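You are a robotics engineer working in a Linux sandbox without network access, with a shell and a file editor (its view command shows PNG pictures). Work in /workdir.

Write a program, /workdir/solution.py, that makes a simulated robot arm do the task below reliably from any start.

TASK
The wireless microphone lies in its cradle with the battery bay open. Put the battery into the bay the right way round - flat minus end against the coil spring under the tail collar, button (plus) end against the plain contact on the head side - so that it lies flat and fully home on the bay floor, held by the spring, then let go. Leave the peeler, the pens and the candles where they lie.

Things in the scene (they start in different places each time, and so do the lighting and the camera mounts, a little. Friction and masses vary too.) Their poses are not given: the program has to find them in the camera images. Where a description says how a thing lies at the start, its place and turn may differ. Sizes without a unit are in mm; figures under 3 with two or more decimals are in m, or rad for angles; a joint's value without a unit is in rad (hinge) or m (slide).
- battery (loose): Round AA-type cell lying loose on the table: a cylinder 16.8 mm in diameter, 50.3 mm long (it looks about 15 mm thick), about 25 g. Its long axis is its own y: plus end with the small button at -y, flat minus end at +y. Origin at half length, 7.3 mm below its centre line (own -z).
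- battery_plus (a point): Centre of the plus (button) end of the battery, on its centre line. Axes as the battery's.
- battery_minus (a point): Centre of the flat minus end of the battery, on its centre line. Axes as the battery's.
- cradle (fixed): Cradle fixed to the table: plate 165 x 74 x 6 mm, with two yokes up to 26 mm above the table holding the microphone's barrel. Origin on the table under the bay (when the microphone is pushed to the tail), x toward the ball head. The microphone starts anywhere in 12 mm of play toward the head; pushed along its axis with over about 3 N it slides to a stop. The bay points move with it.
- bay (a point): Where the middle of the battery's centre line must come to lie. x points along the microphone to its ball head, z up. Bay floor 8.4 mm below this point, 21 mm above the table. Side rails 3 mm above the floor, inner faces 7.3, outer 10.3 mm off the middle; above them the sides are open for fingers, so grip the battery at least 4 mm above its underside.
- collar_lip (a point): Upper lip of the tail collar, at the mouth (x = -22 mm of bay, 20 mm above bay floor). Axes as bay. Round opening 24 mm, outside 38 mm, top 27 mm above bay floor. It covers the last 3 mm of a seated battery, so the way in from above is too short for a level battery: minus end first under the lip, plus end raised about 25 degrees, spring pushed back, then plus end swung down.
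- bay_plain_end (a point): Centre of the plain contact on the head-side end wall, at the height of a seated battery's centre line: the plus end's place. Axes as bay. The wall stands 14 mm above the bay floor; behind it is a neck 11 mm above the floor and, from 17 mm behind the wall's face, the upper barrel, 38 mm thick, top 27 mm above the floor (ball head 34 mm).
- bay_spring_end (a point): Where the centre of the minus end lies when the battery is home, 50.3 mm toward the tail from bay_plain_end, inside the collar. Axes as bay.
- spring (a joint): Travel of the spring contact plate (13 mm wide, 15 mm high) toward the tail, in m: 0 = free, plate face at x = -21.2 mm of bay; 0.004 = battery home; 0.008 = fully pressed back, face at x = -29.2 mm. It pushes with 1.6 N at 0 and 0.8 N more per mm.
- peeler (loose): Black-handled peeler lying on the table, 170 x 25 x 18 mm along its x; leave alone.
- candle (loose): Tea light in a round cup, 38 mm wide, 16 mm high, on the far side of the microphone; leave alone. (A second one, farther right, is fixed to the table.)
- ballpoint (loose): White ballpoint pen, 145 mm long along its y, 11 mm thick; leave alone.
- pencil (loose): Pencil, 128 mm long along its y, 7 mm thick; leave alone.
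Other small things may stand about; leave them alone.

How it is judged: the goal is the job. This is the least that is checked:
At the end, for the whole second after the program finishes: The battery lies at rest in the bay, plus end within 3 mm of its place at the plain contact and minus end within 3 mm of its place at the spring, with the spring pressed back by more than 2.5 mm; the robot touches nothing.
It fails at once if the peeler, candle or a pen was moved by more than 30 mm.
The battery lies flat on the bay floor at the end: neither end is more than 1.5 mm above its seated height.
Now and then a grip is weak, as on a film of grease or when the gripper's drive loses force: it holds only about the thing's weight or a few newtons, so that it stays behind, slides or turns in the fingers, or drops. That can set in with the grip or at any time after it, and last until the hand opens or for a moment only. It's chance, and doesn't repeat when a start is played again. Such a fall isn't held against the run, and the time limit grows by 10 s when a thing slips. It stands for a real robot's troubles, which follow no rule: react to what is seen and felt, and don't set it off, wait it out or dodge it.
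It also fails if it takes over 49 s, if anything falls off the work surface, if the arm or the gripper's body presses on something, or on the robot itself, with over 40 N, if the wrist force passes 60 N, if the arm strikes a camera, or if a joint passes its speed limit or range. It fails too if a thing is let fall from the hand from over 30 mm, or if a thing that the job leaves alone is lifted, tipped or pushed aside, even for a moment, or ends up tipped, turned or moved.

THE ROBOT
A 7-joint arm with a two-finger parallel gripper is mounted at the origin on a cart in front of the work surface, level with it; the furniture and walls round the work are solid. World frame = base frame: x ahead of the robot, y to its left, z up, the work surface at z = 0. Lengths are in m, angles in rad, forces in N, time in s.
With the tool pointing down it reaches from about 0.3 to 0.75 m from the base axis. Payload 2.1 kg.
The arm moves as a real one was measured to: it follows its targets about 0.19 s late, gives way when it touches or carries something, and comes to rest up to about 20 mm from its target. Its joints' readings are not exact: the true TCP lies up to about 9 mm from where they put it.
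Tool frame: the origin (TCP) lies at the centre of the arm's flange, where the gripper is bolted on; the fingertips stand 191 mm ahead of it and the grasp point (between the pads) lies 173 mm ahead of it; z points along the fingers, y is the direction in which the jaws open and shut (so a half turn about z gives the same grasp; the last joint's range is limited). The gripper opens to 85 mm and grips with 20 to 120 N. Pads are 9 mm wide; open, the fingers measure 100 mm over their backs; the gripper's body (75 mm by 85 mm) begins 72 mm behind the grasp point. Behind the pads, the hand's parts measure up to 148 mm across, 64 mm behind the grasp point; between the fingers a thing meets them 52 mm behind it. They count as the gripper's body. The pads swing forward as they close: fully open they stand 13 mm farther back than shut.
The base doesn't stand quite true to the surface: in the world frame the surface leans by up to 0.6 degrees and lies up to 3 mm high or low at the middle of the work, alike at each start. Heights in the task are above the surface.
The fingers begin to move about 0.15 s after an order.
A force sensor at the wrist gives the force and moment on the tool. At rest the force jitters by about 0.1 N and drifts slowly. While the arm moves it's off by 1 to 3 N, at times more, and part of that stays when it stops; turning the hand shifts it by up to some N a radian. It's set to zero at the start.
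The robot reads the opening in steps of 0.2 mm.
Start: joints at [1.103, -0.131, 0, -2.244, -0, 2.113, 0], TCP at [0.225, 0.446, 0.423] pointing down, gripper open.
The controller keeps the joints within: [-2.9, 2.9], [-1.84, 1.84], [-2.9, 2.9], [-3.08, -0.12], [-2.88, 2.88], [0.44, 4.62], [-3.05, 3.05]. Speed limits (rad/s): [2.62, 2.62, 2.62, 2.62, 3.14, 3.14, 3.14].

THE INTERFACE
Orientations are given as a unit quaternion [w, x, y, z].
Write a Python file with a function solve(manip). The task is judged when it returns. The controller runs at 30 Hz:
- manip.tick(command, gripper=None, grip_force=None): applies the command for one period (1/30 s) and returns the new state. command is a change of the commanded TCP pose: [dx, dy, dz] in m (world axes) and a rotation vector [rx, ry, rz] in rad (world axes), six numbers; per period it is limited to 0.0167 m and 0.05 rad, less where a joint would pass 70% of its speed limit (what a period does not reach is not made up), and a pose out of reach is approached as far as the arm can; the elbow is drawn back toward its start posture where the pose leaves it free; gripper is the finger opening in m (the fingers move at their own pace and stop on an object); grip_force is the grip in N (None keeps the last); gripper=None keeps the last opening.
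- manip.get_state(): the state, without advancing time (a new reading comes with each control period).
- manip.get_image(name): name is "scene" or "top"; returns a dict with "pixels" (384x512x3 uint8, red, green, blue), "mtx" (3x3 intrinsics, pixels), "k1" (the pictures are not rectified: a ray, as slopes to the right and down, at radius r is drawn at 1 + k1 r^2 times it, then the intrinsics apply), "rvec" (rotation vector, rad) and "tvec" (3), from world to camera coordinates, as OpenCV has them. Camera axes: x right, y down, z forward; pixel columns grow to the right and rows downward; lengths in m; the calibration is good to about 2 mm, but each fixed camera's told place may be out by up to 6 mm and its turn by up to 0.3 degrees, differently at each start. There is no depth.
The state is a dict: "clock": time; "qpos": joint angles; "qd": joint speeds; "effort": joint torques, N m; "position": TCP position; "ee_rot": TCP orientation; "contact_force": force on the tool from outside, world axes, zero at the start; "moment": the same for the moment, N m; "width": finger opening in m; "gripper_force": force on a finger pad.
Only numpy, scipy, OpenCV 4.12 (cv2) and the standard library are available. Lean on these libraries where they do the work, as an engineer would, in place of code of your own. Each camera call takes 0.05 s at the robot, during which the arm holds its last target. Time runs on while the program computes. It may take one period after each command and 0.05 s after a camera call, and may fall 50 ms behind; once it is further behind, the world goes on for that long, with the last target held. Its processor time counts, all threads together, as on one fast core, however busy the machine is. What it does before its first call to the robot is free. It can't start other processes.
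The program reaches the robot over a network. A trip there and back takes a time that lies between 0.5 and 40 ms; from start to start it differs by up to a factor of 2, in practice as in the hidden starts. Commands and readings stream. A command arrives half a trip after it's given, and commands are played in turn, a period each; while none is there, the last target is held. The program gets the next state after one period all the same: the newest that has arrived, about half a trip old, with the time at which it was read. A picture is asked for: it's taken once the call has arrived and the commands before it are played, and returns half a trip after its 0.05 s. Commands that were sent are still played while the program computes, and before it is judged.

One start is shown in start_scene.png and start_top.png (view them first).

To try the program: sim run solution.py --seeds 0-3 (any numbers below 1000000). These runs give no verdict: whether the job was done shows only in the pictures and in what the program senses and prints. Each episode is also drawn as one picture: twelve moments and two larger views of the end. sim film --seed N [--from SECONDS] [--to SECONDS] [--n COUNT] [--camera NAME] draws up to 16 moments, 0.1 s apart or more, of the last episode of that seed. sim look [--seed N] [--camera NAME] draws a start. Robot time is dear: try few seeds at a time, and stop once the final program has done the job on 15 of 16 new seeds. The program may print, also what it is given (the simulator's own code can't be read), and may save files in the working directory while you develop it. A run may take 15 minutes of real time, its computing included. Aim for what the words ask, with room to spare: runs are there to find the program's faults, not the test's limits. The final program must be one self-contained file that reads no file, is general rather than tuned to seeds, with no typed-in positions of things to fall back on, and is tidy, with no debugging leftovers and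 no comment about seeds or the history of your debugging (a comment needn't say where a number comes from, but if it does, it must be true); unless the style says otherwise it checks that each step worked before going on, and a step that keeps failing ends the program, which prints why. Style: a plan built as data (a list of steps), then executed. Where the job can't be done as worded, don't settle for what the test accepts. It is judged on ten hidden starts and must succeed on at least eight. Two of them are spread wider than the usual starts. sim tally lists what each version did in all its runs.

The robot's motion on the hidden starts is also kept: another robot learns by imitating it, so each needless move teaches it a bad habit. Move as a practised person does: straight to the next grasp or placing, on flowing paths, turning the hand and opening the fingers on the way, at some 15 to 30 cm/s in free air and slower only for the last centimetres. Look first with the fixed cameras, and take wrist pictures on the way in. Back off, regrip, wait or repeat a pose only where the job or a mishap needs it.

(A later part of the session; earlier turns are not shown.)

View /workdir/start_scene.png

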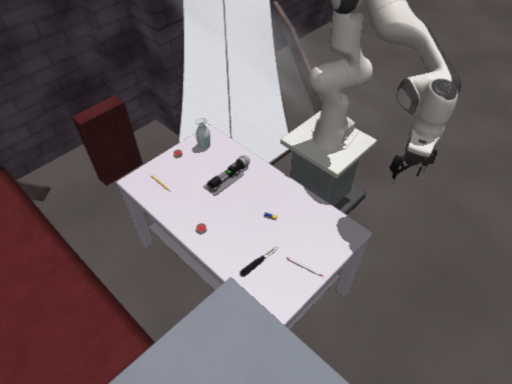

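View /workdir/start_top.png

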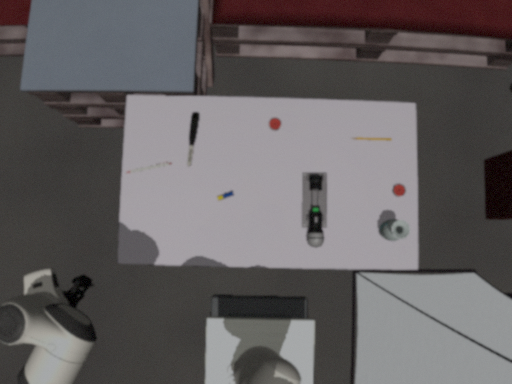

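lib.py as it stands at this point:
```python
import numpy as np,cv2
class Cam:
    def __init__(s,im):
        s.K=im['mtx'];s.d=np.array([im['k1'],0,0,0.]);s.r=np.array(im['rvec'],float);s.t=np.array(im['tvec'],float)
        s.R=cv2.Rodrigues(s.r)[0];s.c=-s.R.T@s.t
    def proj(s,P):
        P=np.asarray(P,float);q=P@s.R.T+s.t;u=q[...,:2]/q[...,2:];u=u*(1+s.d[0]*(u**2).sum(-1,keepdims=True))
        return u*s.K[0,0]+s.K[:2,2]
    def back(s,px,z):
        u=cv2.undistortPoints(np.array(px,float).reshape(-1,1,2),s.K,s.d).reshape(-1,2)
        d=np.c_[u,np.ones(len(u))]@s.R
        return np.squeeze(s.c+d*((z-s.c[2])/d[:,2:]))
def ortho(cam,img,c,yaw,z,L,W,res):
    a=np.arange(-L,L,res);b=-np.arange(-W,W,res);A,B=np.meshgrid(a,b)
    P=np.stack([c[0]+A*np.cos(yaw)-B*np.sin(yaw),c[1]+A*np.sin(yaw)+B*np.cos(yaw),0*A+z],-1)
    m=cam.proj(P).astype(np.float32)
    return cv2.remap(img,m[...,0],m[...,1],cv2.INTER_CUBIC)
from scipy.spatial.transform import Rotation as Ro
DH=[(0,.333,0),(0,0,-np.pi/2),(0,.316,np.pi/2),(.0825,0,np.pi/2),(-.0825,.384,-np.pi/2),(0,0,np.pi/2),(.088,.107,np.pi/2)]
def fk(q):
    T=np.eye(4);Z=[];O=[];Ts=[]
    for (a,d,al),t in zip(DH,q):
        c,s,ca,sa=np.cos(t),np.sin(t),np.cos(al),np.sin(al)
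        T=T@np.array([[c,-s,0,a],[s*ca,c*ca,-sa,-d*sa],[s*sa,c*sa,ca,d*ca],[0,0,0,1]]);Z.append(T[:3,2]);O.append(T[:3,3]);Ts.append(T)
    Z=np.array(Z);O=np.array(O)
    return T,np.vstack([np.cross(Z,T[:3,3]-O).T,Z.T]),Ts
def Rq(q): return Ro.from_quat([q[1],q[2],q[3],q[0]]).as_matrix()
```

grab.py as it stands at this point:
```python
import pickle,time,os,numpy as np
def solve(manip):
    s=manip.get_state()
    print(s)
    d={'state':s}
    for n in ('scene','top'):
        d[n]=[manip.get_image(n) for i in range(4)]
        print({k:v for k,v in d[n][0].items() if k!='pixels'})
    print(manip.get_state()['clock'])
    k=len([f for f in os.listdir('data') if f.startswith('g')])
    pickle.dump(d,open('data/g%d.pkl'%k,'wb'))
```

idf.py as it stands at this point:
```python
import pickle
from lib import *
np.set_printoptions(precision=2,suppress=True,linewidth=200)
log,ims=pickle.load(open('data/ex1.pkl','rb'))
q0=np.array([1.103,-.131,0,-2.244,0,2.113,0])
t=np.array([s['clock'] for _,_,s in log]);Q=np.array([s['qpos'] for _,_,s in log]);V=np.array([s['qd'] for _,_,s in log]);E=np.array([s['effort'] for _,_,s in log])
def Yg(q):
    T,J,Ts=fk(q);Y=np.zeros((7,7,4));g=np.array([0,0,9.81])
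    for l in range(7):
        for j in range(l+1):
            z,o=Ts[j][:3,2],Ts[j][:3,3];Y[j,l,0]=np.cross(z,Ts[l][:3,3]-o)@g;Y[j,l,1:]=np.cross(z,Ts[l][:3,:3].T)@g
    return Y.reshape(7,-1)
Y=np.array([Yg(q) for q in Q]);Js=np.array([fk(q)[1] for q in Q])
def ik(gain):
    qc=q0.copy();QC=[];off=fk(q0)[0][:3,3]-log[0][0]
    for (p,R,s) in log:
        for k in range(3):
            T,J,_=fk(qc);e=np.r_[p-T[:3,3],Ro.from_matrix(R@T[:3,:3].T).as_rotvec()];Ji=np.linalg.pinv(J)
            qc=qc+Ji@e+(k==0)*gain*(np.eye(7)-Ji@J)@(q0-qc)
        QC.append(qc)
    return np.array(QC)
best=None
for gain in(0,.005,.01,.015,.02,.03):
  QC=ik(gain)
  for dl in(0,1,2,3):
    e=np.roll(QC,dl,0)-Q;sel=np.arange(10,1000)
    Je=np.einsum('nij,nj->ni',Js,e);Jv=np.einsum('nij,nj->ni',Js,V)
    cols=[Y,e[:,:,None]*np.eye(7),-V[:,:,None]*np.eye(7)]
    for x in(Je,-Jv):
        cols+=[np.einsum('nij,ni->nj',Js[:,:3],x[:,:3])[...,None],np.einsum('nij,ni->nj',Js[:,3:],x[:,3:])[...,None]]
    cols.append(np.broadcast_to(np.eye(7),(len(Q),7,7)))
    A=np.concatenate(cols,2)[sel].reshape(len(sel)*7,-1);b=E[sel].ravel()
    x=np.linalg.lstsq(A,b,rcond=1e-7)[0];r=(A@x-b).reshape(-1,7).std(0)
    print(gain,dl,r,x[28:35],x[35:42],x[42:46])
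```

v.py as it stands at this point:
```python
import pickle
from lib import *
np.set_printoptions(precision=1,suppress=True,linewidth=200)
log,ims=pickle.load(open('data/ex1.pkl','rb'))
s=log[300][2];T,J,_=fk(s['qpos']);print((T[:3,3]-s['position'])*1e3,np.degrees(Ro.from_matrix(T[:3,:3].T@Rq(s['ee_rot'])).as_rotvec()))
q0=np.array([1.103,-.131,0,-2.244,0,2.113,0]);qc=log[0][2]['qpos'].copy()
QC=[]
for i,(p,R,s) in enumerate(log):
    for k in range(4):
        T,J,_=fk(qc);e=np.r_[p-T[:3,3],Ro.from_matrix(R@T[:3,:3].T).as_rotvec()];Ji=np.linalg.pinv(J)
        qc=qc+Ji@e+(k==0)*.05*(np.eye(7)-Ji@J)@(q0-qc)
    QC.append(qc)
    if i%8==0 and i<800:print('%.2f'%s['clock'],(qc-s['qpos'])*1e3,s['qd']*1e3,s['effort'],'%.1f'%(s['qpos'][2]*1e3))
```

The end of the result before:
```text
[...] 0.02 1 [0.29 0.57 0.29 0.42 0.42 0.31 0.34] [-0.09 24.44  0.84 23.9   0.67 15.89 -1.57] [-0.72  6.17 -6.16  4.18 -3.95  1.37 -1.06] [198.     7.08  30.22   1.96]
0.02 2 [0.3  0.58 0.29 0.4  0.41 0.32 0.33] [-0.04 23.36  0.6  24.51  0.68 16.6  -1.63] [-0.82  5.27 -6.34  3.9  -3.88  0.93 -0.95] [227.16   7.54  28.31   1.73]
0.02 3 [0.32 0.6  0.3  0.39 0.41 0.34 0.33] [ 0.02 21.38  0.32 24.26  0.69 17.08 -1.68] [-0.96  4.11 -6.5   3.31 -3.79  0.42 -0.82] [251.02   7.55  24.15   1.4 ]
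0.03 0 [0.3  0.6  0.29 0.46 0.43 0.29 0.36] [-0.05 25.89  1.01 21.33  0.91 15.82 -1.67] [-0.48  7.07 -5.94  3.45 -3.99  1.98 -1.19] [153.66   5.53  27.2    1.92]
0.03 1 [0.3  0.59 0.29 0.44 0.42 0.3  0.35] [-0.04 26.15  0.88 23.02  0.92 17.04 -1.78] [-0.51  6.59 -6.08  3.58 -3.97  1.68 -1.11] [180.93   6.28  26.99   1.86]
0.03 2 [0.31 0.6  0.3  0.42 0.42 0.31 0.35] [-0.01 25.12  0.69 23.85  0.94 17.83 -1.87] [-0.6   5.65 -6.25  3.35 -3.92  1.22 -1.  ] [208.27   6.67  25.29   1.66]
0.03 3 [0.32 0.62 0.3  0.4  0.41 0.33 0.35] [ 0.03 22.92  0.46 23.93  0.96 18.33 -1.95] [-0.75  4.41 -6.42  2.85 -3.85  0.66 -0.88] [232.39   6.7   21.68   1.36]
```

```bash
cd /workdir; sed -i '/^def ik/,$d' idf.py; cat >> idf.py <<'E'
from scipy.optimize import least_squares
N=np.array([np.linalg.svd(J)[2][-1] for J in Js])
P=np.array([l[0] for l in log]);RR=np.array([l[1] for l in log])
def e0(dl):
    out=[]
    for i in range(len(Q)):
        p,R=P[max(i-dl,0)],RR[max(i-dl,0)];qc=Q[i].copy()
        for k in range(3):
            T,J,_=fk(qc);qc=qc+np.linalg.pinv(J)@np.r_[p-T[:3,3],Ro.from_matrix(R@T[:3,:3].T).as_rotvec()]
        out.append(qc-Q[i])
    return np.array(out)
sel=np.arange(10,1000)
JJt=np.einsum('nki,nkj->nij',Js[:,:3],Js[:,:3]);JJr=np.einsum('nki,nkj->nij',Js[:,3:],Js[:,3:])
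for dl in(0,1,2,3):
    e=e0(dl)
    def res(x,full=False):
        K=np.diag(x[:7])+x[14]*JJt+x[15]*JJr;D=np.diag(x[7:14])+x[16]*JJt+x[17]*JJr
        b=E-np.einsum('nij,nj->ni',K,e)+np.einsum('nij,nj->ni',D,V)
        u=np.einsum('nij,nj->ni',K,N);u/=np.linalg.norm(u,axis=1)[:,None];Pm=np.eye(7)-u[:,:,None]*u[:,None]
        A=np.concatenate([Y,np.broadcast_to(np.eye(7),(len(Q),7,7)),Js.transpose(0,2,1)[:,:,:3]],2)
        A1=(Pm@A)[sel].reshape(len(sel)*7,-1);b1=np.einsum('nij,nj->ni',Pm,b)[sel].ravel()
        w=np.linalg.lstsq(A1,b1,rcond=1e-6)[0]
        if full:return A@w,w
        return A1@w-b1
    x0=np.array([40,30,50,25,35,25,10,4,6,5,5,3,2,1,400,15,37,2.])
    print(res(x0).reshape(-1,7).std(0))
    r=least_squares(res,x0,max_nfev=15,x_scale=x0);print(dl,r.fun.reshape(-1,7).std(0),r.x,res(r.x,1)[1][28:])
E
python3 idf.py
```

```text
[1.33 1.35 1.06 1.02 0.38 0.74 0.65]
0 [0.17 0.29 0.11 0.26 0.1  0.17 0.15] [ 19.43  31.52  28.17  26.05  33.45  21.41  12.85   3.41   8.06   5.7    6.41   5.88   3.41   1.94 248.09   5.96  40.16   1.61] [-0.3   1.12  1.42  0.49  0.38 -0.17 -0.03 -0.39 -0.91  0.08]
[0.84 0.83 0.66 0.63 0.24 0.47 0.39]
1 [0.13 0.19 0.08 0.16 0.07 0.11 0.1 ] [ 23.6   31.98  33.82  27.24  34.    23.31  11.49   4.08   7.74   6.01   6.58   4.97   3.15   1.44 308.4   10.2   41.29   2.11] [-0.46  0.91  1.04  0.4  -0.09 -0.17 -0.03 -0.28 -0.36  0.08]
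[0.36 0.31 0.27 0.24 0.11 0.2  0.14]
2 [0.08 0.08 0.05 0.06 0.05 0.05 0.05] [ 27.91  31.07  38.76  26.14  33.72  24.52  10.24   4.43   6.94   5.55   6.02   3.91   2.63   1.07 373.04  13.84  39.85   2.19] [-0.63  0.52  0.61  0.18 -0.45 -0.11 -0.02  0.03  0.26  0.08]
[0.23 0.22 0.16 0.18 0.09 0.09 0.12]
3 [0.08 0.08 0.05 0.07 0.06 0.04 0.03] [ 31.52  29.74  43.03  23.53  33.2   25.21   9.58   4.28   5.89   4.57   4.96   2.89   1.95   0.85 424.56  15.76  33.73   1.79] [-0.78 -0.08  0.21 -0.11 -0.62 -0.01 -0.02  0.52  0.84  0.08]
```

```bash
cd /workdir; cat > v.py <<'E'
import pickle,cv2,numpy as np
from lib import *
log,ims=pickle.load(open('data/ex1.pkl','rb'))
out=[]
r=.00025
for k,(a,b,s) in enumerate(ims[9:11]):
    R=Rq(s['ee_rot']);c=Cam(b)
    A,B=np.meshgrid(np.arange(-.08,.08,r),np.arange(.2,-.04,-r))
    P=s['position']+(A[...,None]+[.001,.001][k])*R[:,1-k]+(B[...,None]+.0075)*R[:,2]+[0,0,-.008]
    m=c.proj(P).astype(np.float32);o=cv2.remap(b['pixels'],m[...,0],m[...,1],cv2.INTER_CUBIC)
    o=(255*(o/255.)**.6).astype(np.uint8)
    for z in range(190,-40,-10):
        y=int((.2-z/1e3)/r);cv2.putText(o,str(z),(0,y),0,.4,(255,0,0))
        for x in range(-70,80,10):cv2.circle(o,(int((x/1e3+.08)/r),y),1+(x==0),(255,0,0),-1)
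    out.append(o)
cv2.imwrite('/tmp/m.png',np.hstack(out)[...,::-1])
E
python3 v.py
```

View /tmp/m.png

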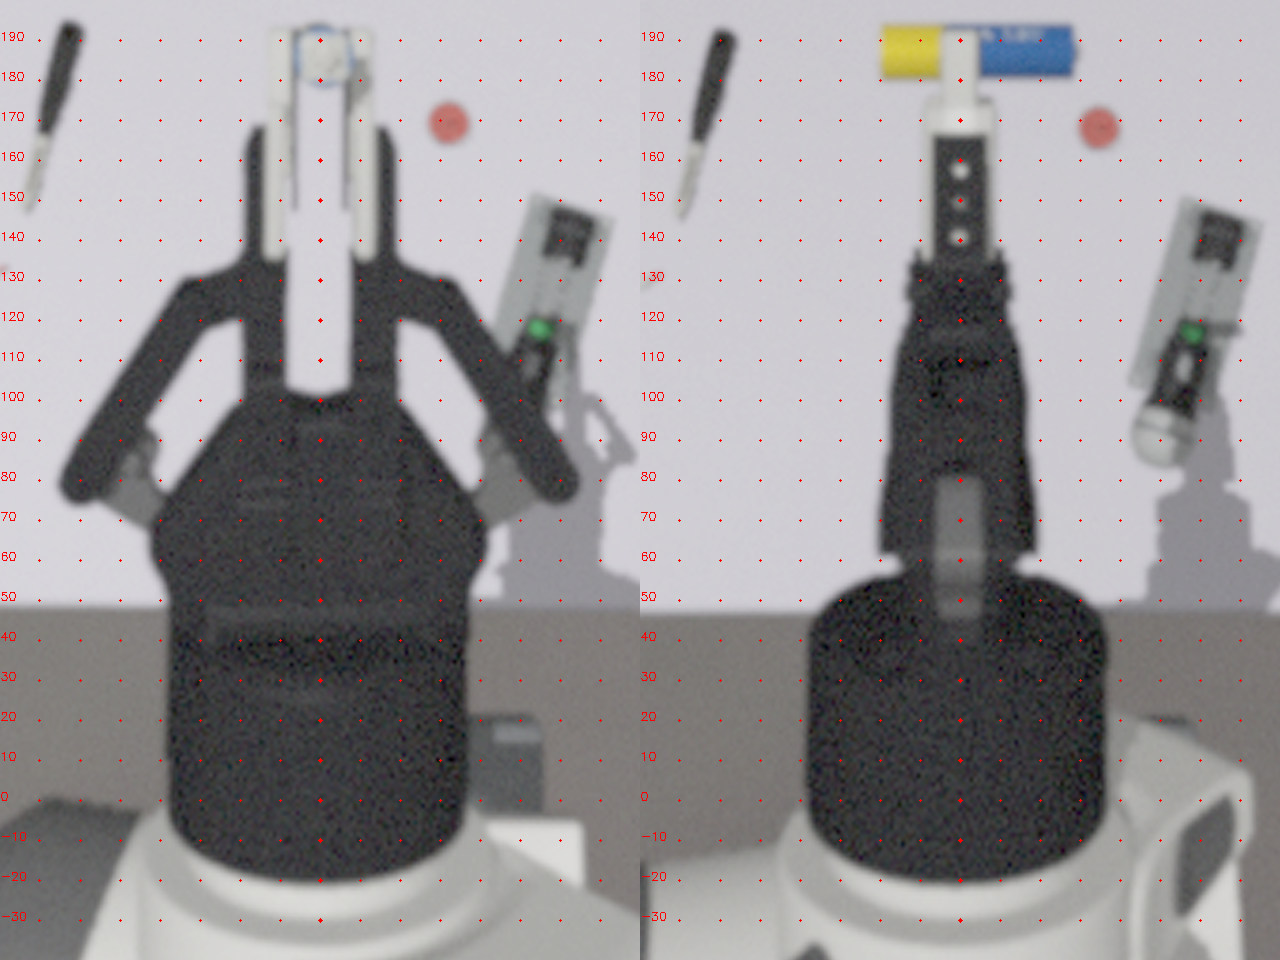

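```bash
cd /workdir; cat > gm.py <<'E'
import pickle
from lib import *
from scipy.optimize import least_squares
np.set_printoptions(precision=1,suppress=True,linewidth=200)
A=np.linspace(0,2*np.pi,16,endpoint=False);C=np.c_[np.cos(A),np.sin(A)]
def pin(y,z,r,hx): return np.vstack([np.c_[np.full(16,s*hx),y+r*C[:,0],z+r*C[:,1]] for s in(-1,1)])
def disc(z,rx,ry): return np.c_[rx*C[:,0],ry*C[:,1],np.full(16,z)]
def slab(x,y0,y1,z): return np.array([[a,b,z] for a in(-x,x) for b in(y0,y1)])
P0=dict(zc=36,zt=52,rx=22,ry=33,px=15,py=31,pz=66,pr=11,ty=18,tz=92,z0=72,ir=5.5,ix0=19,ix1=11,cy=18.5,cz=-5.5,cr=6,cx=9,ce=8,cr0=5,cx0=11,fz=37,fx=7,f0=1,f1=6,dz=66)
def hand(w,p):
    p=type('P',(),p);sw=w/2-5.7;y=13.2+sw;z=p.z0+np.sqrt(57.5**2-sw**2)
    k=np.array([y+p.cy,z+p.cz]);d=np.array([30.6,p.dz]);L=np.linalg.norm(k-d)
    a=np.arctan2(*(k-d)[::-1])-np.arccos((L*L+31.7**2-47.7**2)/(2*L*31.7));e=d+31.7*np.array([np.cos(a),np.sin(a)]);e2=e+(e-k)/47.7*p.ce
    side=[np.vstack([pin(13.2,p.z0,p.ir,p.ix0),pin(y,z,p.ir,p.ix1)]),np.vstack([pin(y,z,p.ir,p.cx),pin(*k,p.cr,p.cx)]),
      np.vstack([pin(*k,p.cr,p.cx),pin(*e2,p.cr0,p.cx0)]),np.vstack([slab(p.fx,y+p.f0,y+p.f1,z),slab(p.fx,y+p.f0,y+p.f1,z+p.fz)]),
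      np.vstack([pin(*d,7,5),pin(*e,6,5)])]
    S=[np.vstack([disc(0,37.5,37.5),disc(p.zc,37.5,37.5),disc(p.zt,p.rx,p.ry)]),
       np.vstack([slab(p.px,-33,33,45),pin(p.py,p.pz,p.pr,p.px),pin(-p.py,p.pz,p.pr,p.px),slab(p.px,-p.ty,p.ty,p.tz)])]
    return [s/1e3 for s in S+side+[s*[1,-1,1] for s in side]]
def render(c,S,box,SS=4,sig=1.):
    x0,y0,w,h=box;im=np.zeros((h*SS,w*SS),np.uint8)
    for s in S:
        u=((c.proj(s)-[x0,y0]+.5)*SS-.5)*16
        cv2.fillConvexPoly(im,cv2.convexHull(np.round(u).astype(np.int32)),255,cv2.LINE_8,4)
    return cv2.GaussianBlur(cv2.resize(im,(w,h),interpolation=cv2.INTER_AREA).astype(np.float32)/255,(0,0),sig)
if __name__=='__main__':
    log,ims=pickle.load(open('data/ex1.pkl','rb'));V=[]
    for a,b,s in ims[9:12]:
        c=Cam(b);R=Rq(s['ee_rot']);u=c.proj(s['position']+R[:,2]*.1).astype(int);box=(u[0]-100,u[1]-110,200,190)
        g=b['pixels'][box[1]:box[1]+box[3],box[0]:box[0]+box[2]].max(2).astype(np.float32)
        bg=cv2.dilate(g,np.ones((7,7)));d=np.clip((np.maximum(bg,75)-g)/(np.maximum(bg,75)-25),0,1)
        V.append((c,R,s,box,d))
    keys=list(P0);x0=np.r_[[P0[k] for k in keys],np.zeros(9)+np.tile([7,0,-5],3)]
    def mods(x):
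        p=dict(zip(keys,x));return [render(c,[q@R.T+s['position']+x[len(keys)+3*i:][:3]/1e3 for q in hand(s['width']*1e3,p)],box) for i,(c,R,s,box,d) in enumerate(V)]
    def res(x): return np.concatenate([(m-v[4]).ravel() for m,v in zip(mods(x),V)]+[.4*(x-x0)*np.r_[[8 if k=='z0' else 1 for k in keys],np.ones(9)]])
    def jac(x): return np.array([(res(x+e*.4)-res(x-e*.4))/.8 for e in np.eye(len(x))]).T
    r=least_squares(res,x0,jac,loss='soft_l1',f_scale=.3,max_nfev=20);print({k:round(float(v),1) for k,v in zip(keys,r.x)},r.x[len(keys):])
    cv2.imwrite('/tmp/m.png',cv2.resize(np.hstack([np.dstack([m,v[4],v[4]]) for m,v in zip(mods(r.x),V)])*255,None,fx=2.5,fy=2.5).astype(np.uint8))
E
python3 gm.py
```

View /tmp/m.png

```text
{'zc': 44.6, 'zt': 48.0, 'rx': 22.6, 'ry': 32.8, 'px': 13.1, 'py': 30.1, 'pz': 67.5, 'pr': 10.3, 'ty': 19.7, 'tz': 98.7, 'z0': 71.9, 'ir': 5.2, 'ix0': 19.3, 'ix1': 12.0, 'cy': 17.6, 'cz': -4.1, 'cr': 5.1, 'cx': 11.7, 'ce': 1.1, 'cr0': 6.2, 'cx0': 11.7, 'fz': 34.6, 'fx': 6.5, 'f0': 1.2, 'f1': 5.4, 'dz': 66.9} [ 6.9 -0.7 -4.4  6.8 -0.7 -4.7  5.9 -1.6 -2.6]
```

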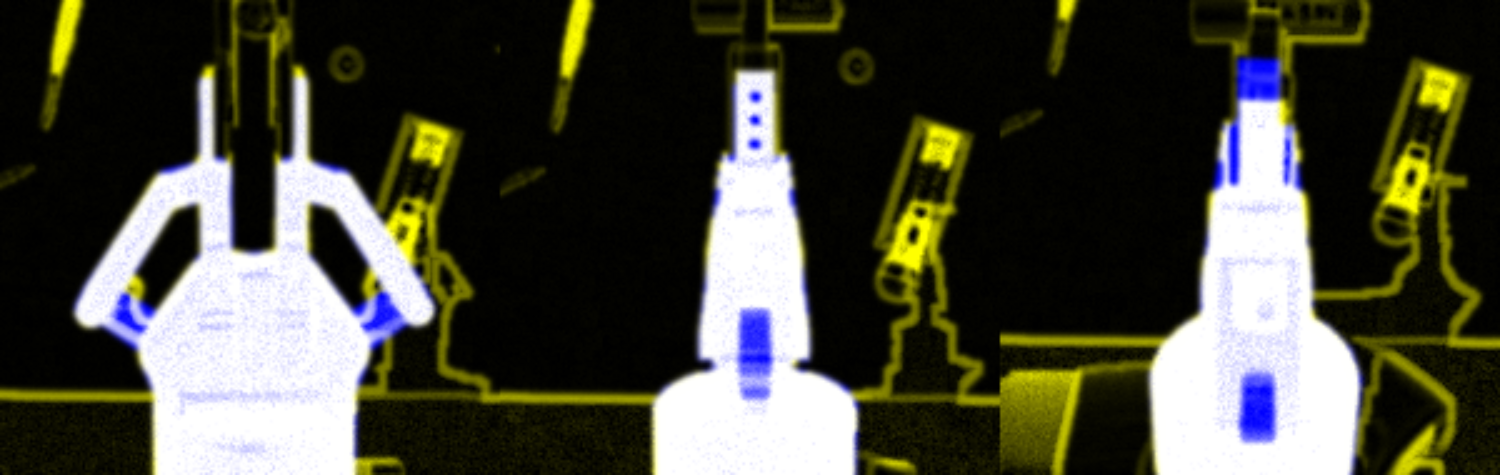

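```bash
cd /workdir; cat > hr.py <<'E'
from gm import *
import time
P={'zc': 44.6, 'zt': 48.0, 'rx': 22.6, 'ry': 32.8, 'px': 13.1, 'py': 30.1, 'pz': 67.5, 'pr': 10.3, 'ty': 19.7, 'tz': 98.7, 'z0': 71.9, 'ir': 5.2, 'ix0': 19.3, 'ix1': 12.0, 'cy': 17.6, 'cz': -4.1, 'cr': 5.1, 'cx': 11.7, 'ce': 1.1, 'cr0': 6.2, 'cx0': 11.7, 'fz': 34.6, 'fx': 6.5, 'f0': 1.2, 'f1': 5.4, 'dz': 66.9}
def light(w):
    h=slab(33,0,92,0)@Ro.from_euler('z',-np.pi/4).as_matrix().T
    S=[np.vstack([disc(-100,48,48),disc(2,48,48)]),np.vstack([h,h-[0,0,50]])]
    for s in(-1,1):S.append(np.vstack([slab(9,s*w/2,s*(w/2+12),140),slab(6,s*w/2,s*(w/2+8),191)]))
    return [s/1e3 for s in S]
def grad(a): return np.dstack([cv2.Sobel(a,cv2.CV_32F,1,0),cv2.Sobel(a,cv2.CV_32F,0,1)])/8
def reg(im,s,show=None):
    c=Cam(im);R=Rq(s['ee_rot']);p=s['position'];u=c.proj(p+R[:,2]*.09).astype(int);H=30;M=8;box=(u[0]-H,u[1]-H,2*H,2*H)
    T=render(c,[q@R.T+p for q in hand(s['width']*1e3,P)],box,sig=.6);W=1-np.clip(3*render(c,[q@R.T+p for q in light(s['width']*1e3)],box,sig=1),0,1)
    G=grad(T)*W[...,None]
    I=im['pixels'][u[1]-H-M:u[1]+H+M,u[0]-H-M:u[0]+H+M].mean(2).astype(np.float32)
    out=[]
    for f in(np.log(I+5),np.sqrt(I),I):
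        sc=-cv2.matchTemplate(grad(f),G,cv2.TM_CCORR);up=cv2.resize(sc,None,fx=20,fy=20,interpolation=cv2.INTER_LANCZOS4)
        k=np.array(cv2.minMaxLoc(up)[3]);out.append((k+.5)/20-.5-M)
    if show is not None:
        o=cv2.resize(im['pixels'][u[1]-H:u[1]+H,u[0]-H:u[0]+H],None,fx=7,fy=7,interpolation=cv2.INTER_CUBIC)
        Tt=cv2.warpAffine(cv2.resize(np.dstack([T,W,W]),None,fx=7,fy=7,interpolation=cv2.INTER_CUBIC),np.array([[1,0,7*out[2][0]],[0,1,7*out[2][1]]]),(420,420))
        o[(abs(Tt[...,0]-.5)<.05)&(Tt[...,1]>.5)]=(255,0,0);show.append(o)
    return np.array(out).ravel()
if __name__=='__main__':
    np.set_printoptions(precision=2)
    log,ims=pickle.load(open('data/ex1.pkl','rb'));sh=[]
    for a,b,s in ims[:9]:t=time.time();print(reg(a,s,sh),time.time()-t)
    cv2.imwrite('/tmp/m.png',np.vstack([np.hstack(sh[i:i+3]) for i in(0,3,6)])[...,::-1])
E
python3 hr.py; sed -i '/print/d; s/range(4)/range(2)/' grab.py; sim run grab.py --seeds 2-13 | grep -c ran
```

View /tmp/m.png

```text
[ 2.68 -2.03  2.68 -1.97  2.68 -1.88] 0.011525630950927734
[ 3.12 -1.42  3.12 -1.38  3.12 -1.33] 0.007913589477539062
[ 3.22 -1.47  3.22 -1.42  3.22 -1.38] 0.009079217910766602
[ 3.03 -1.58  3.03 -1.53  3.07 -1.47] 0.01513361930847168
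[ 3.12 -1.58  3.12 -1.53  3.18 -1.42] 0.008691549301147461
[ 3.07 -1.53  3.07 -1.47  3.07 -1.38] 0.009139537811279297
[ 3.18 -1.42  3.18 -1.38  3.22 -1.33] 0.008543968200683594
[ 3.18 -1.72  3.07 -1.78  3.03 -1.83] 0.00717616081237793
[ 2.68 -1.42  2.72 -1.33  2.78 -1.17] 0.009015560150146484
12
```

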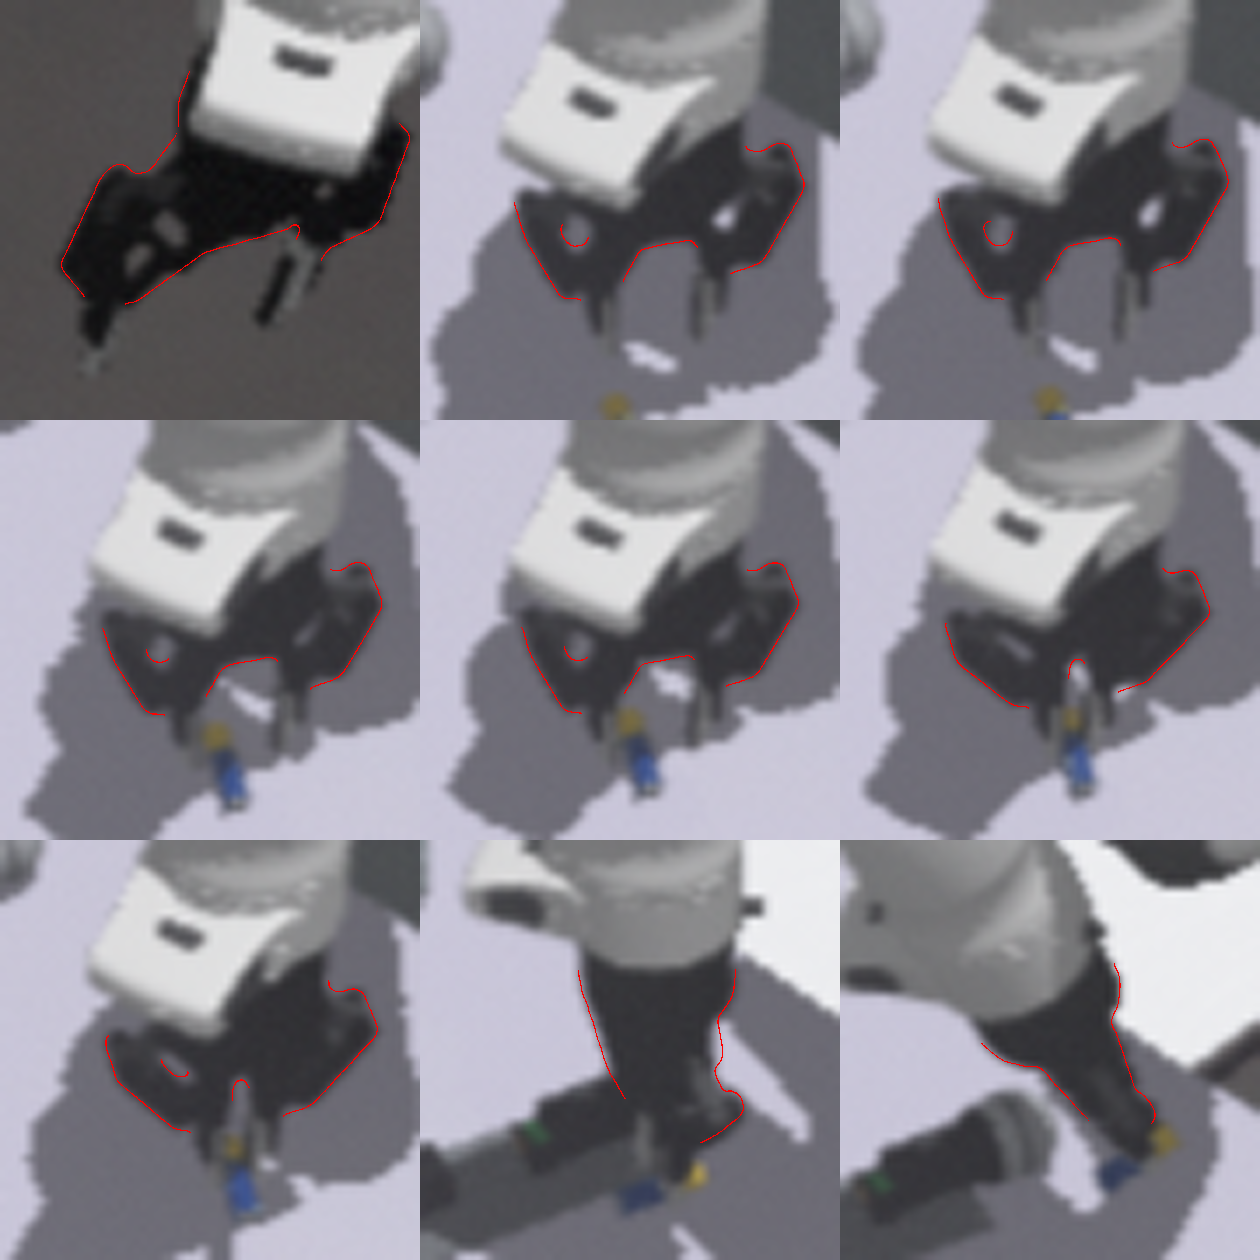

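```bash
cd /workdir; cat > v.py <<'E'
import pickle,cv2,numpy as np
from lib import *
A=[];B=[]
for k in range(12):
    d=pickle.load(open(f'data/g{k}.pkl','rb'))
    for n,o in(('scene',A),('top',B)):
        im=np.mean([i['pixels'] for i in d[n]],0).astype(np.float32)
        g=cv2.GaussianBlur(im[...,1]-np.maximum(im[...,0],im[...,2]),(0,0),1);u=cv2.minMaxLoc(g)[3]
        c=im[u[1]-32:u[1]+32,u[0]-38:u[0]+26] if n=='scene' else im[u[1]-42:u[1]+42,u[0]-32:u[0]+32]
        o.append(cv2.resize(255*(c/c.max())**.7,None,fx=6 if n=='scene' else 4,fy=6 if n=='scene' else 4,interpolation=cv2.INTER_CUBIC))
cv2.imwrite('/tmp/m.png',np.vstack([np.hstack(A[i:i+4]) for i in(0,4,8)])[...,::-1].clip(0,255).astype(np.uint8))
cv2.imwrite('/tmp/m2.png',np.vstack([np.hstack(B[i:i+6]) for i in(0,6)])[...,::-1].clip(0,255).astype(np.uint8))
E
python3 v.py
```

View /tmp/m.png

View /tmp/m2.png

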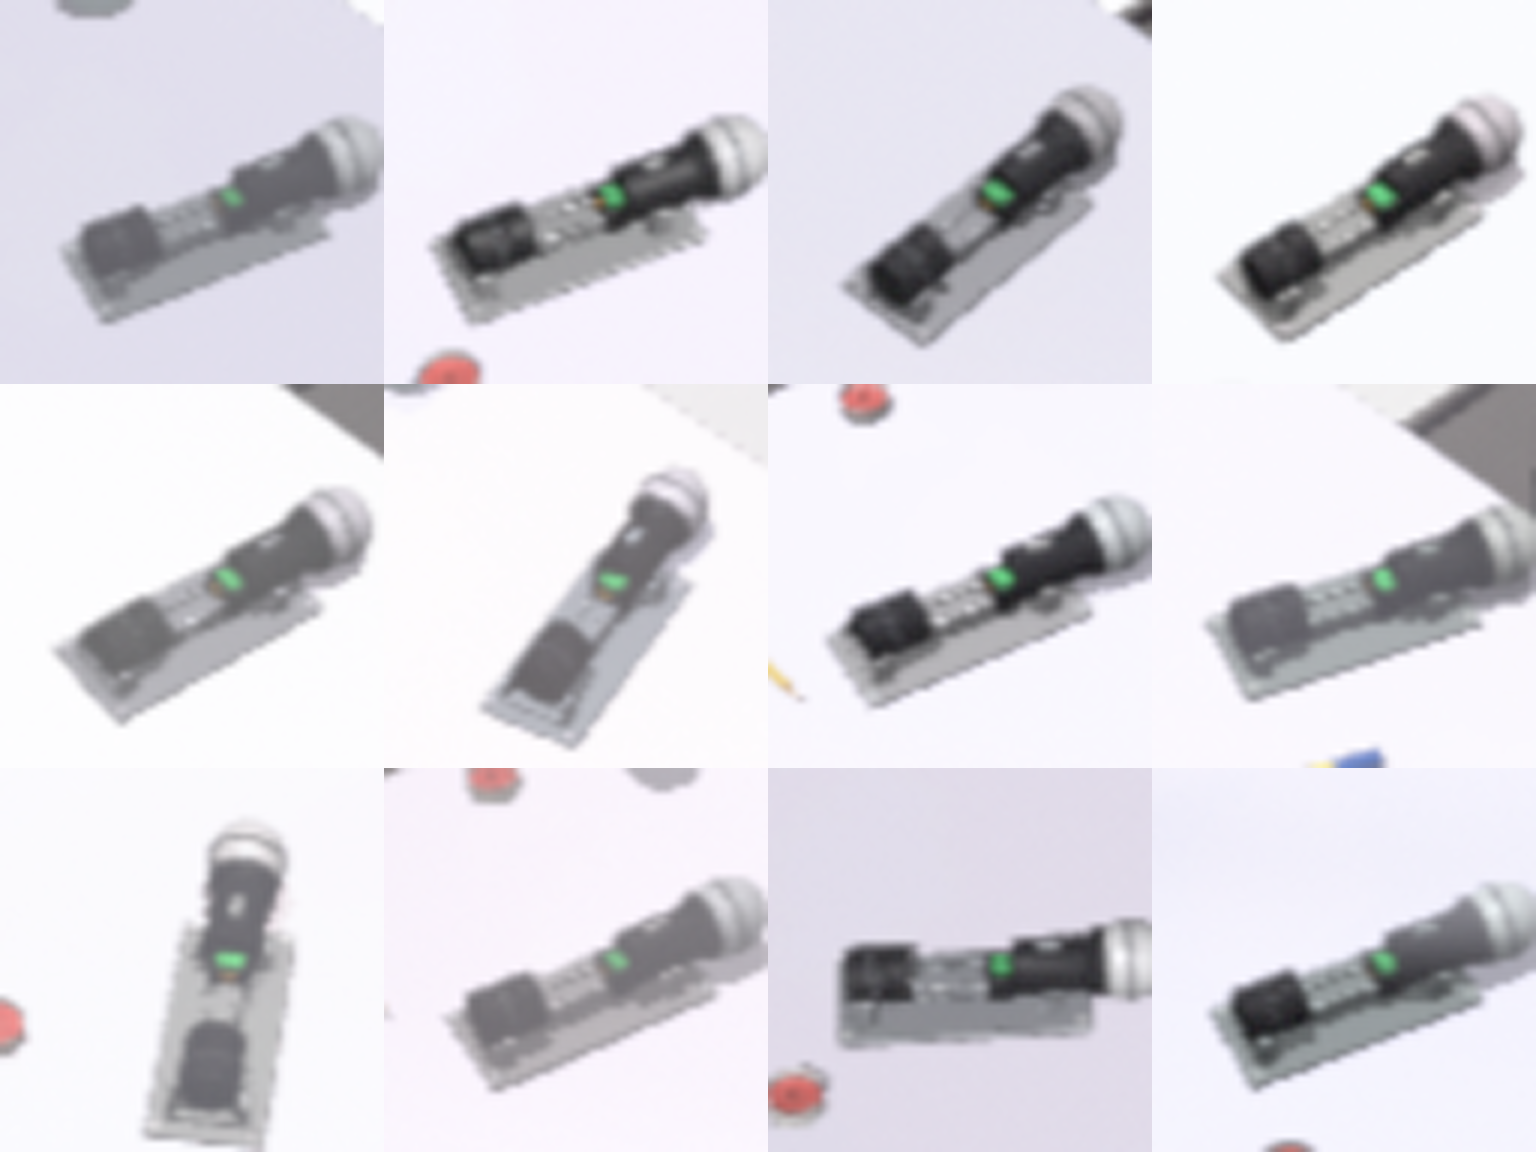

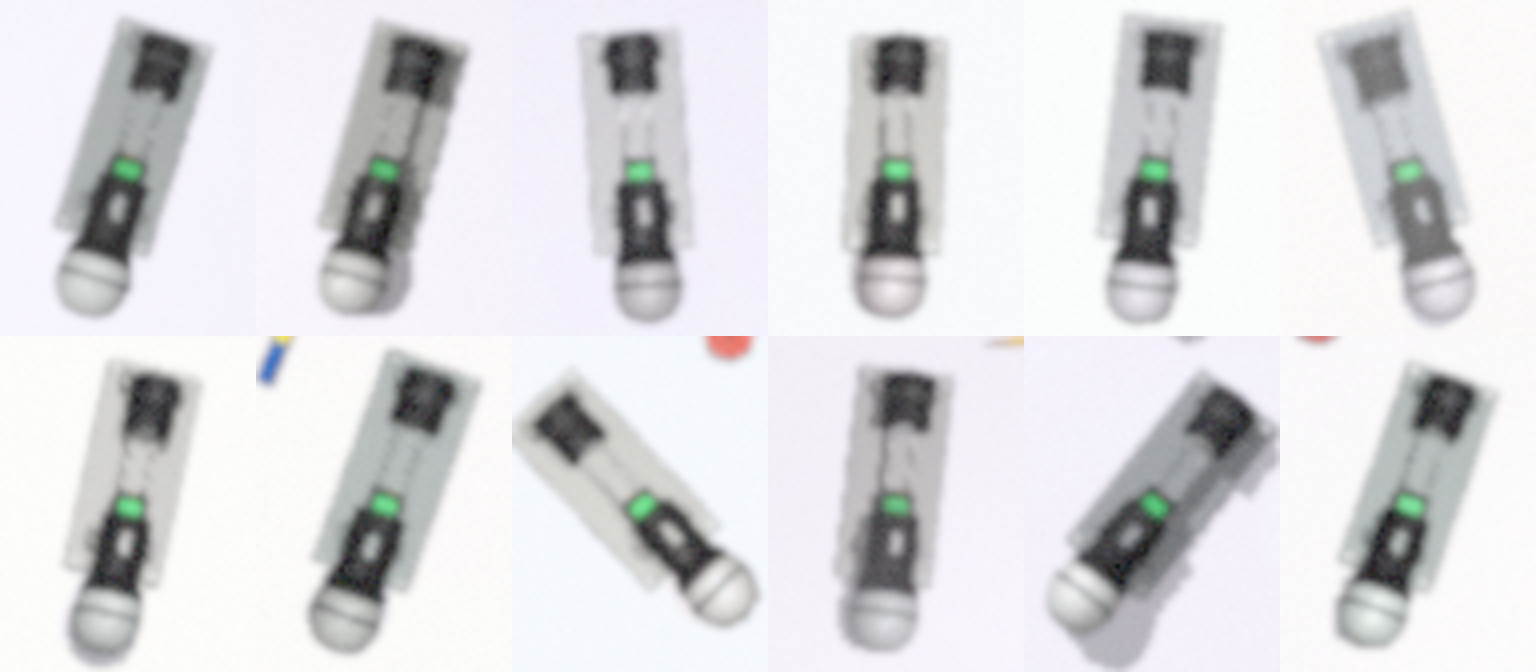

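```bash
cd /workdir; cat > mm.py <<'E'
import pickle,time
from lib import *
from scipy.optimize import least_squares
np.set_printoptions(precision=2,suppress=True,linewidth=200)
A=np.linspace(0,2*np.pi,20,endpoint=False);C=np.c_[np.cos(A),np.sin(A)]
def rod(*rings): return np.vstack([np.c_[np.full(20,x),r*C[:,0],29+r*C[:,1]] for x,r in rings])
def box(x0,x1,y,z0,z1): return np.array([[a,b,c] for a in(x0,x1) for b in(-y,y) for c in(z0,z1)])
P0=dict(px=-70,tail=-66,tr=19,tc=4,y1=-55,y2=66,yw=4,yy=24,yz=22,ty=11,tz=12,ny=13,nz=14,g0=28,g1=40,gy=9,c0=85,c1=99,cr=23,hx=117,hr=26,br=19,s0=54,s1=70,sy=4,lip=-22,b0=42.2)
def mic(p,slide):
    p=type('P',(),p);s=-slide
    base=[(1,box(p.px+s,p.px+165+s,37,0,6))]+[(2,box(x+s-p.yw,x+s+p.yw,p.yy,6,p.yz)) for x in(p.y1,p.y2)]
    a=np.linspace(np.arcsin((p.c1-p.hx)/p.hr),np.pi/2,7)
    parts=[[(5,rod(*zip(p.hx+p.hr*np.sin(a),p.hr*np.cos(a))))],[(3,rod((p.c0,p.br),(p.c1,p.cr)))],[(3,rod((p.b0,p.br),(p.c0,p.br))),(6,box(p.s0,p.s1,p.sy,48,49))],
      [(3,box(25.2,42.2,p.ny,p.nz,32)),(4,box(p.g0,p.g1,p.gy,32,32.5))],[(2,box(-22,25.2,p.ty,p.tz,22)),(6,box(-22,25.2,p.ty,22,23))],[(3,rod((p.tail,p.tr-p.tc),(p.tail+p.tc,p.tr),(p.lip,p.tr)))]]
    return base,parts
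def cover(c,S,bx,n,sig,SS=6):
    x0,y0,w,h=bx;im=np.zeros((h*SS,w*SS),np.uint8)
    for k,s in S:
        u=((c.proj(s)-[x0,y0]+.5)*SS-.5)*16
        cv2.fillConvexPoly(im,cv2.convexHull(np.round(u).astype(np.int32)),k,cv2.LINE_8,4)
    return np.dstack([cv2.GaussianBlur(cv2.resize(cv2.compare(im,k,cv2.CMP_EQ),(w,h),interpolation=cv2.INTER_AREA).astype(np.float32)/255,(0,0),sig) for k in range(1,n+1)])
def hp(a): return a-cv2.GaussianBlur(a,(0,0),1.5)
class V:
    def __init__(s,ims,n):
        s.c=Cam(ims[0]);im=ims[0]['pixels'].astype(np.float32);s.sig={'top':1.,'scene':.6}[n]
        g=cv2.GaussianBlur(im[...,1]-np.maximum(im[...,0],im[...,2]),(0,0),1);u=cv2.minMaxLoc(g)[3];s.g=s.c.back(u,.032)
        H=44 if n=='top' else 38
        s.bx=(u[0]-H,u[1]-H,2*H,2*H);s.im=im[u[1]-H:u[1]+H,u[0]-H:u[0]+H];s.full=im;s.h=hp(s.im).reshape(-1,3)
    def res(s,p,x,full=False):
        base,parts=mic(p,x[3]);R=Ro.from_euler('z',x[2]/100).as_matrix();t=np.r_[x[:2],0]
        cl=(s.c.c*1e3-t)@R;parts.sort(key=lambda q:-abs(q[0][1][:,0].mean()-cl[0]))
        S=[(k,(q@R.T+t)/1e3) for k,q in base+sum(parts,[])]
        M=cover(s.c,S,s.bx,6,s.sig);Ah=hp(M).reshape(-1,6);w=np.linalg.solve(Ah.T@Ah,Ah.T@s.h)
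        if full:return M@w+np.median(s.im,(0,1))
        return (Ah@w-s.h).ravel()
def jac(f,st=.4): return lambda x:np.array([(f(x+e*st)-f(x-e*st))/(2*st) for e in np.eye(len(x))]).T
def fit(v,p,x):
    f=lambda x:v.res(p,x);return least_squares(f,x,jac(f),loss='soft_l1',f_scale=4,max_nfev=6).x
if __name__=='__main__':
    Vs=[];X=[]
    for k in range(13):
        d=pickle.load(open(f'data/g{k}.pkl','rb'));t=V(d['top'],'top');s=V(d['scene'],'scene')
        ang=np.radians(np.arange(0,360,2));sc=[]
        for a in ang:
            u=t.c.proj(np.array([t.g+np.r_[np.cos(a),np.sin(a),0]*r for r in(.014,.045,.055,-.065,-.08,-.09,-.02,-.035,.08,.1)])).round().astype(int)
            sc.append(t.full[u[:,1],u[:,0]].mean(1)@[1,1,1,1,1,1,-1,-1,-1,-1])
        a=ang[np.argmin(cv2.GaussianBlur(np.array(sc),(1,9),2))]
        for v in(t,s):Vs.append(v);X.append(np.r_[v.g[:2]*1e3-34*np.array([np.cos(a),np.sin(a)]),a*100,6])
    p=dict(P0);keys=[k for k in p if k not in('px','lip')];x0=np.array([p[k] for k in keys],float)
    for it in range(4):
        X=[fit(v,p,x) for v,x in zip(Vs,X)]
        def f(y):
            q=dict(p,**dict(zip(keys,y)));return np.concatenate([v.res(q,x) for v,x in zip(Vs,X)]+[3*(y-x0)])
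        r=least_squares(f,[p[k] for k in keys],jac(f),loss='soft_l1',f_scale=4,max_nfev=3);p.update(zip(keys,r.x));print(r.cost,{k:round(float(v),1) for k,v in p.items()})
    for i in range(13):print(X[2*i],X[2*i+1]-X[2*i])
    pickle.dump((p,X),open('data/mic.pkl','wb'))
    o=[np.vstack([cv2.resize(a,(300,300),interpolation=cv2.INTER_CUBIC) for a in(v.im,v.res(p,x,1),128+2*(v.im-v.res(p,x,1)))]) for v,x in list(zip(Vs,X))[2:7]]
    cv2.imwrite('/tmp/m.png',np.hstack(o).clip(0,255).astype(np.uint8)[...,::-1])
E
time OMP_NUM_THREADS=1 python3 mm.py
```

View /tmp/m.png

```text
2033487.1171180257 {'px': -70.0, 'tail': -65.7, 'tr': 18.3, 'tc': 1.1, 'y1': -52.9, 'y2': 66.8, 'yw': 7.0, 'yy': 23.8, 'yz': 19.2, 'ty': 9.7, 'tz': 7.1, 'ny': 12.0, 'nz': 9.0, 'g0': 27.9, 'g1': 38.4, 'gy': 8.9, 'c0': 86.6, 'c1': 99.9, 'cr': 24.1, 'hx': 117.0, 'hr': 27.4, 'br': 18.4, 's0': 55.0, 's1': 72.1, 'sy': 4.3, 'lip': -22.0, 'b0': 41.3}
1958259.2994487365 {'px': -70.0, 'tail': -65.6, 'tr': 18.0, 'tc': 1.4, 'y1': -52.7, 'y2': 67.1, 'yw': 7.7, 'yy': 24.0, 'yz': 16.2, 'ty': 9.5, 'tz': 5.2, 'ny': 11.9, 'nz': 8.2, 'g0': 28.1, 'g1': 38.8, 'gy': 8.9, 'c0': 86.4, 'c1': 100.4, 'cr': 24.1, 'hx': 117.3, 'hr': 27.4, 'br': 18.3, 's0': 55.5, 's1': 72.1, 'sy': 4.2, 'lip': -22.0, 'b0': 41.6}
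1944048.3562854384 {'px': -70.0, 'tail': -65.0, 'tr': 17.9, 'tc': 0.8, 'y1': -52.8, 'y2': 67.1, 'yw': 7.7, 'yy': 24.1, 'yz': 16.1, 'ty': 9.7, 'tz': 6.0, 'ny': 11.9, 'nz': 8.3, 'g0': 28.2, 'g1': 39.1, 'gy': 8.9, 'c0': 86.8, 'c1': 100.7, 'cr': 24.1, 'hx': 117.7, 'hr': 27.3, 'br': 18.3, 's0': 55.7, 's1': 72.4, 'sy': 4.1, 'lip': -22.0, 'b0': 41.9}
1937643.4108828302 {'px': -70.0, 'tail': -64.9, 'tr': 18.0, 'tc': 0.8, 'y1': -52.7, 'y2': 67.1, 'yw': 7.7, 'yy': 24.1, 'yz': 16.1, 'ty': 9.7, 'tz': 6.0, 'ny': 11.9, 'nz': 8.3, 'g0': 28.3, 'g1': 39.2, 'gy': 8.9, 'c0': 86.9, 'c1': 100.8, 'cr': 24.0, 'hx': 117.8, 'hr': 27.4, 'br': 18.2, 's0': 55.7, 's1': 72.4, 'sy': 4.1, 'lip': -22.0, 'b0': 42.0}
[ 548.88 -145.77  282.33    6.57] [-13.     2.07  -0.76   0.14]
[594.   -65.22 282.9    8.39] [-0.78 10.61 -0.19 -0.6 ]
[533.88 -13.61 319.76   3.33] [ 4.05  3.42 -0.21 -1.13]
[611.36 -51.64 307.17   1.36] [ 4.4  -6.15  0.74  0.63]
[505.64  34.63 299.41   8.62] [ 0.08 -7.79  0.41  0.23]
[512.06 -79.08 343.38  13.63] [ 5.37  1.01 -0.14 -1.46]
[ 632.07 -191.32  291.94    9.52] [-6.25  4.88 -0.94 -0.5 ]
[469.03  10.65 278.13   5.45] [-6.15  4.31 -1.33 -0.89]
[612.72  39.62 386.3   12.07] [ 8.69  1.57 -0.22 -0.27]
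[ 627.27 -195.14  298.17    3.73] [-0.44  3.19 -0.45  1.28]
[ 582.24 -104.97  247.58    3.55] [ 1.12 -5.08  0.08  0.39]
[ 613.27 -109.9   282.07    5.78] [ 1.71 -5.12  0.12 -0.24]
[ 580.59 -142.41  294.66    2.8 ] [-7.39 -0.84 -0.13 -0.58]

real	1m10.377s
user	1m6.956s
sys	0m2.961s
```

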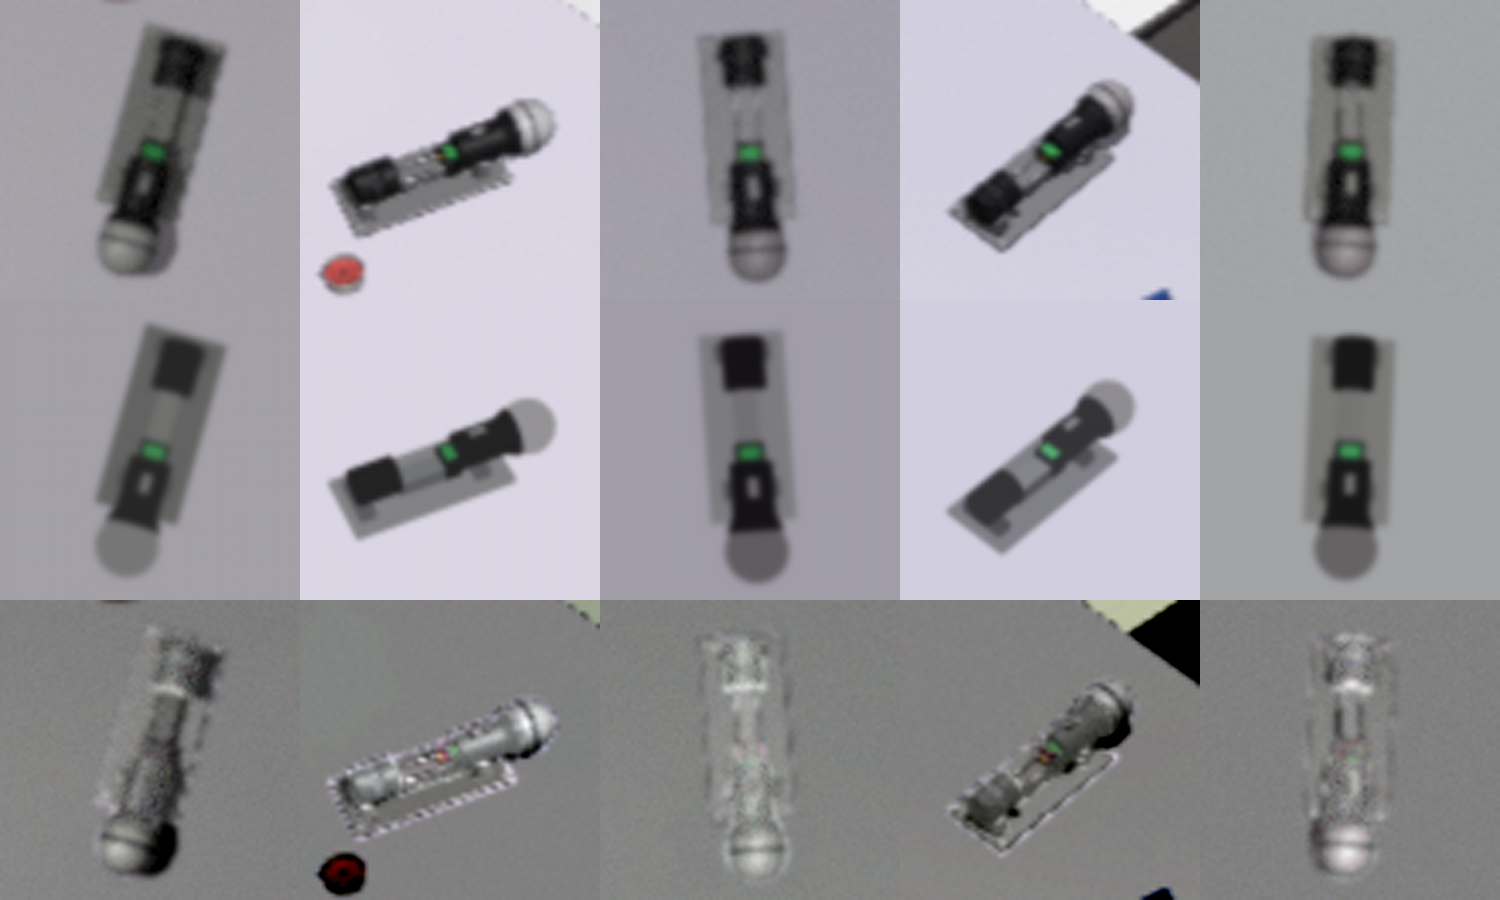

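```bash
cd /workdir; sed -i '/^for dl in/,$d' idf.py; cat >> idf.py <<'E'
e=(e0(2)+e0(3))/2
x=np.array([40,30,50,25,35,25,10,4,6,5,5,3,2,1,400,15,37,2.])
K=np.diag(x[:7])+x[14]*JJt+x[15]*JJr;D=np.diag(x[7:14])+x[16]*JJt+x[17]*JJr
b=E-np.einsum('nij,nj->ni',K,e)+np.einsum('nij,nj->ni',D,V)
u=np.einsum('nij,nj->ni',K,N);u/=np.linalg.norm(u,axis=1)[:,None];Pm=np.eye(7)-u[:,:,None]*u[:,None]
A1=(Pm@Y)[sel].reshape(len(sel)*7,-1);b1=np.einsum('nij,nj->ni',Pm,b)[sel].ravel();w=np.linalg.lstsq(A1,b1,rcond=1e-4)[0]
print((A1@w-b1).reshape(-1,7).std(0))
tau=E-Y@w;acc=np.gradient(V,t,axis=0)
ok=abs(acc).max(1)<.5
for j in range(7):
    print(j+1,[ '%.2f(%.2f,%d)'%(np.mean(tau[m,j]),np.std(tau[m,j]),m.sum()) if (m:=ok&(V[:,j]>a)&(V[:,j]<b)).any() else '-' for a,b in((-9,-.2),(-.2,-.05),(-.05,-.008),(.008,.05),(.05,.2),(.2,9))])
pickle.dump(w,open('data/grav.pkl','wb'))
E
python3 idf.py
```

```text
[0.23 0.07 0.11 0.06 0.1  0.07 0.04]
1 ['-1.36(0.27,18)', '-1.27(0.19,79)', '-1.27(0.05,192)', '-', '-', '0.40(0.02,3)']
2 ['-1.92(0.54,44)', '-1.98(0.70,17)', '-2.32(0.57,40)', '0.09(0.33,88)', '0.81(0.40,8)', '0.09(0.55,11)']
3 ['0.14(0.24,14)', '-0.43(0.40,4)', '-0.91(0.18,5)', '1.26(0.19,212)', '1.10(0.26,81)', '-']
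4 ['-0.32(0.03,15)', '-0.25(0.11,21)', '-0.19(0.10,68)', '1.75(0.14,104)', '1.70(0.27,13)', '1.64(0.43,23)']
5 ['-0.86(0.00,3)', '-0.92(0.02,41)', '-1.05(0.10,125)', '0.55(0.01,9)', '0.70(0.00,4)', '0.62(0.01,10)']
6 ['-0.85(0.06,8)', '-0.78(0.03,4)', '-0.95(0.11,9)', '0.67(0.11,76)', '0.66(0.01,7)', '0.63(0.16,80)']
7 ['-0.57(0.02,6)', '-0.52(0.00,32)', '-0.52(0.00,21)', '0.56(0.04,72)', '0.59(0.07,28)', '0.51(0.08,19)']
```

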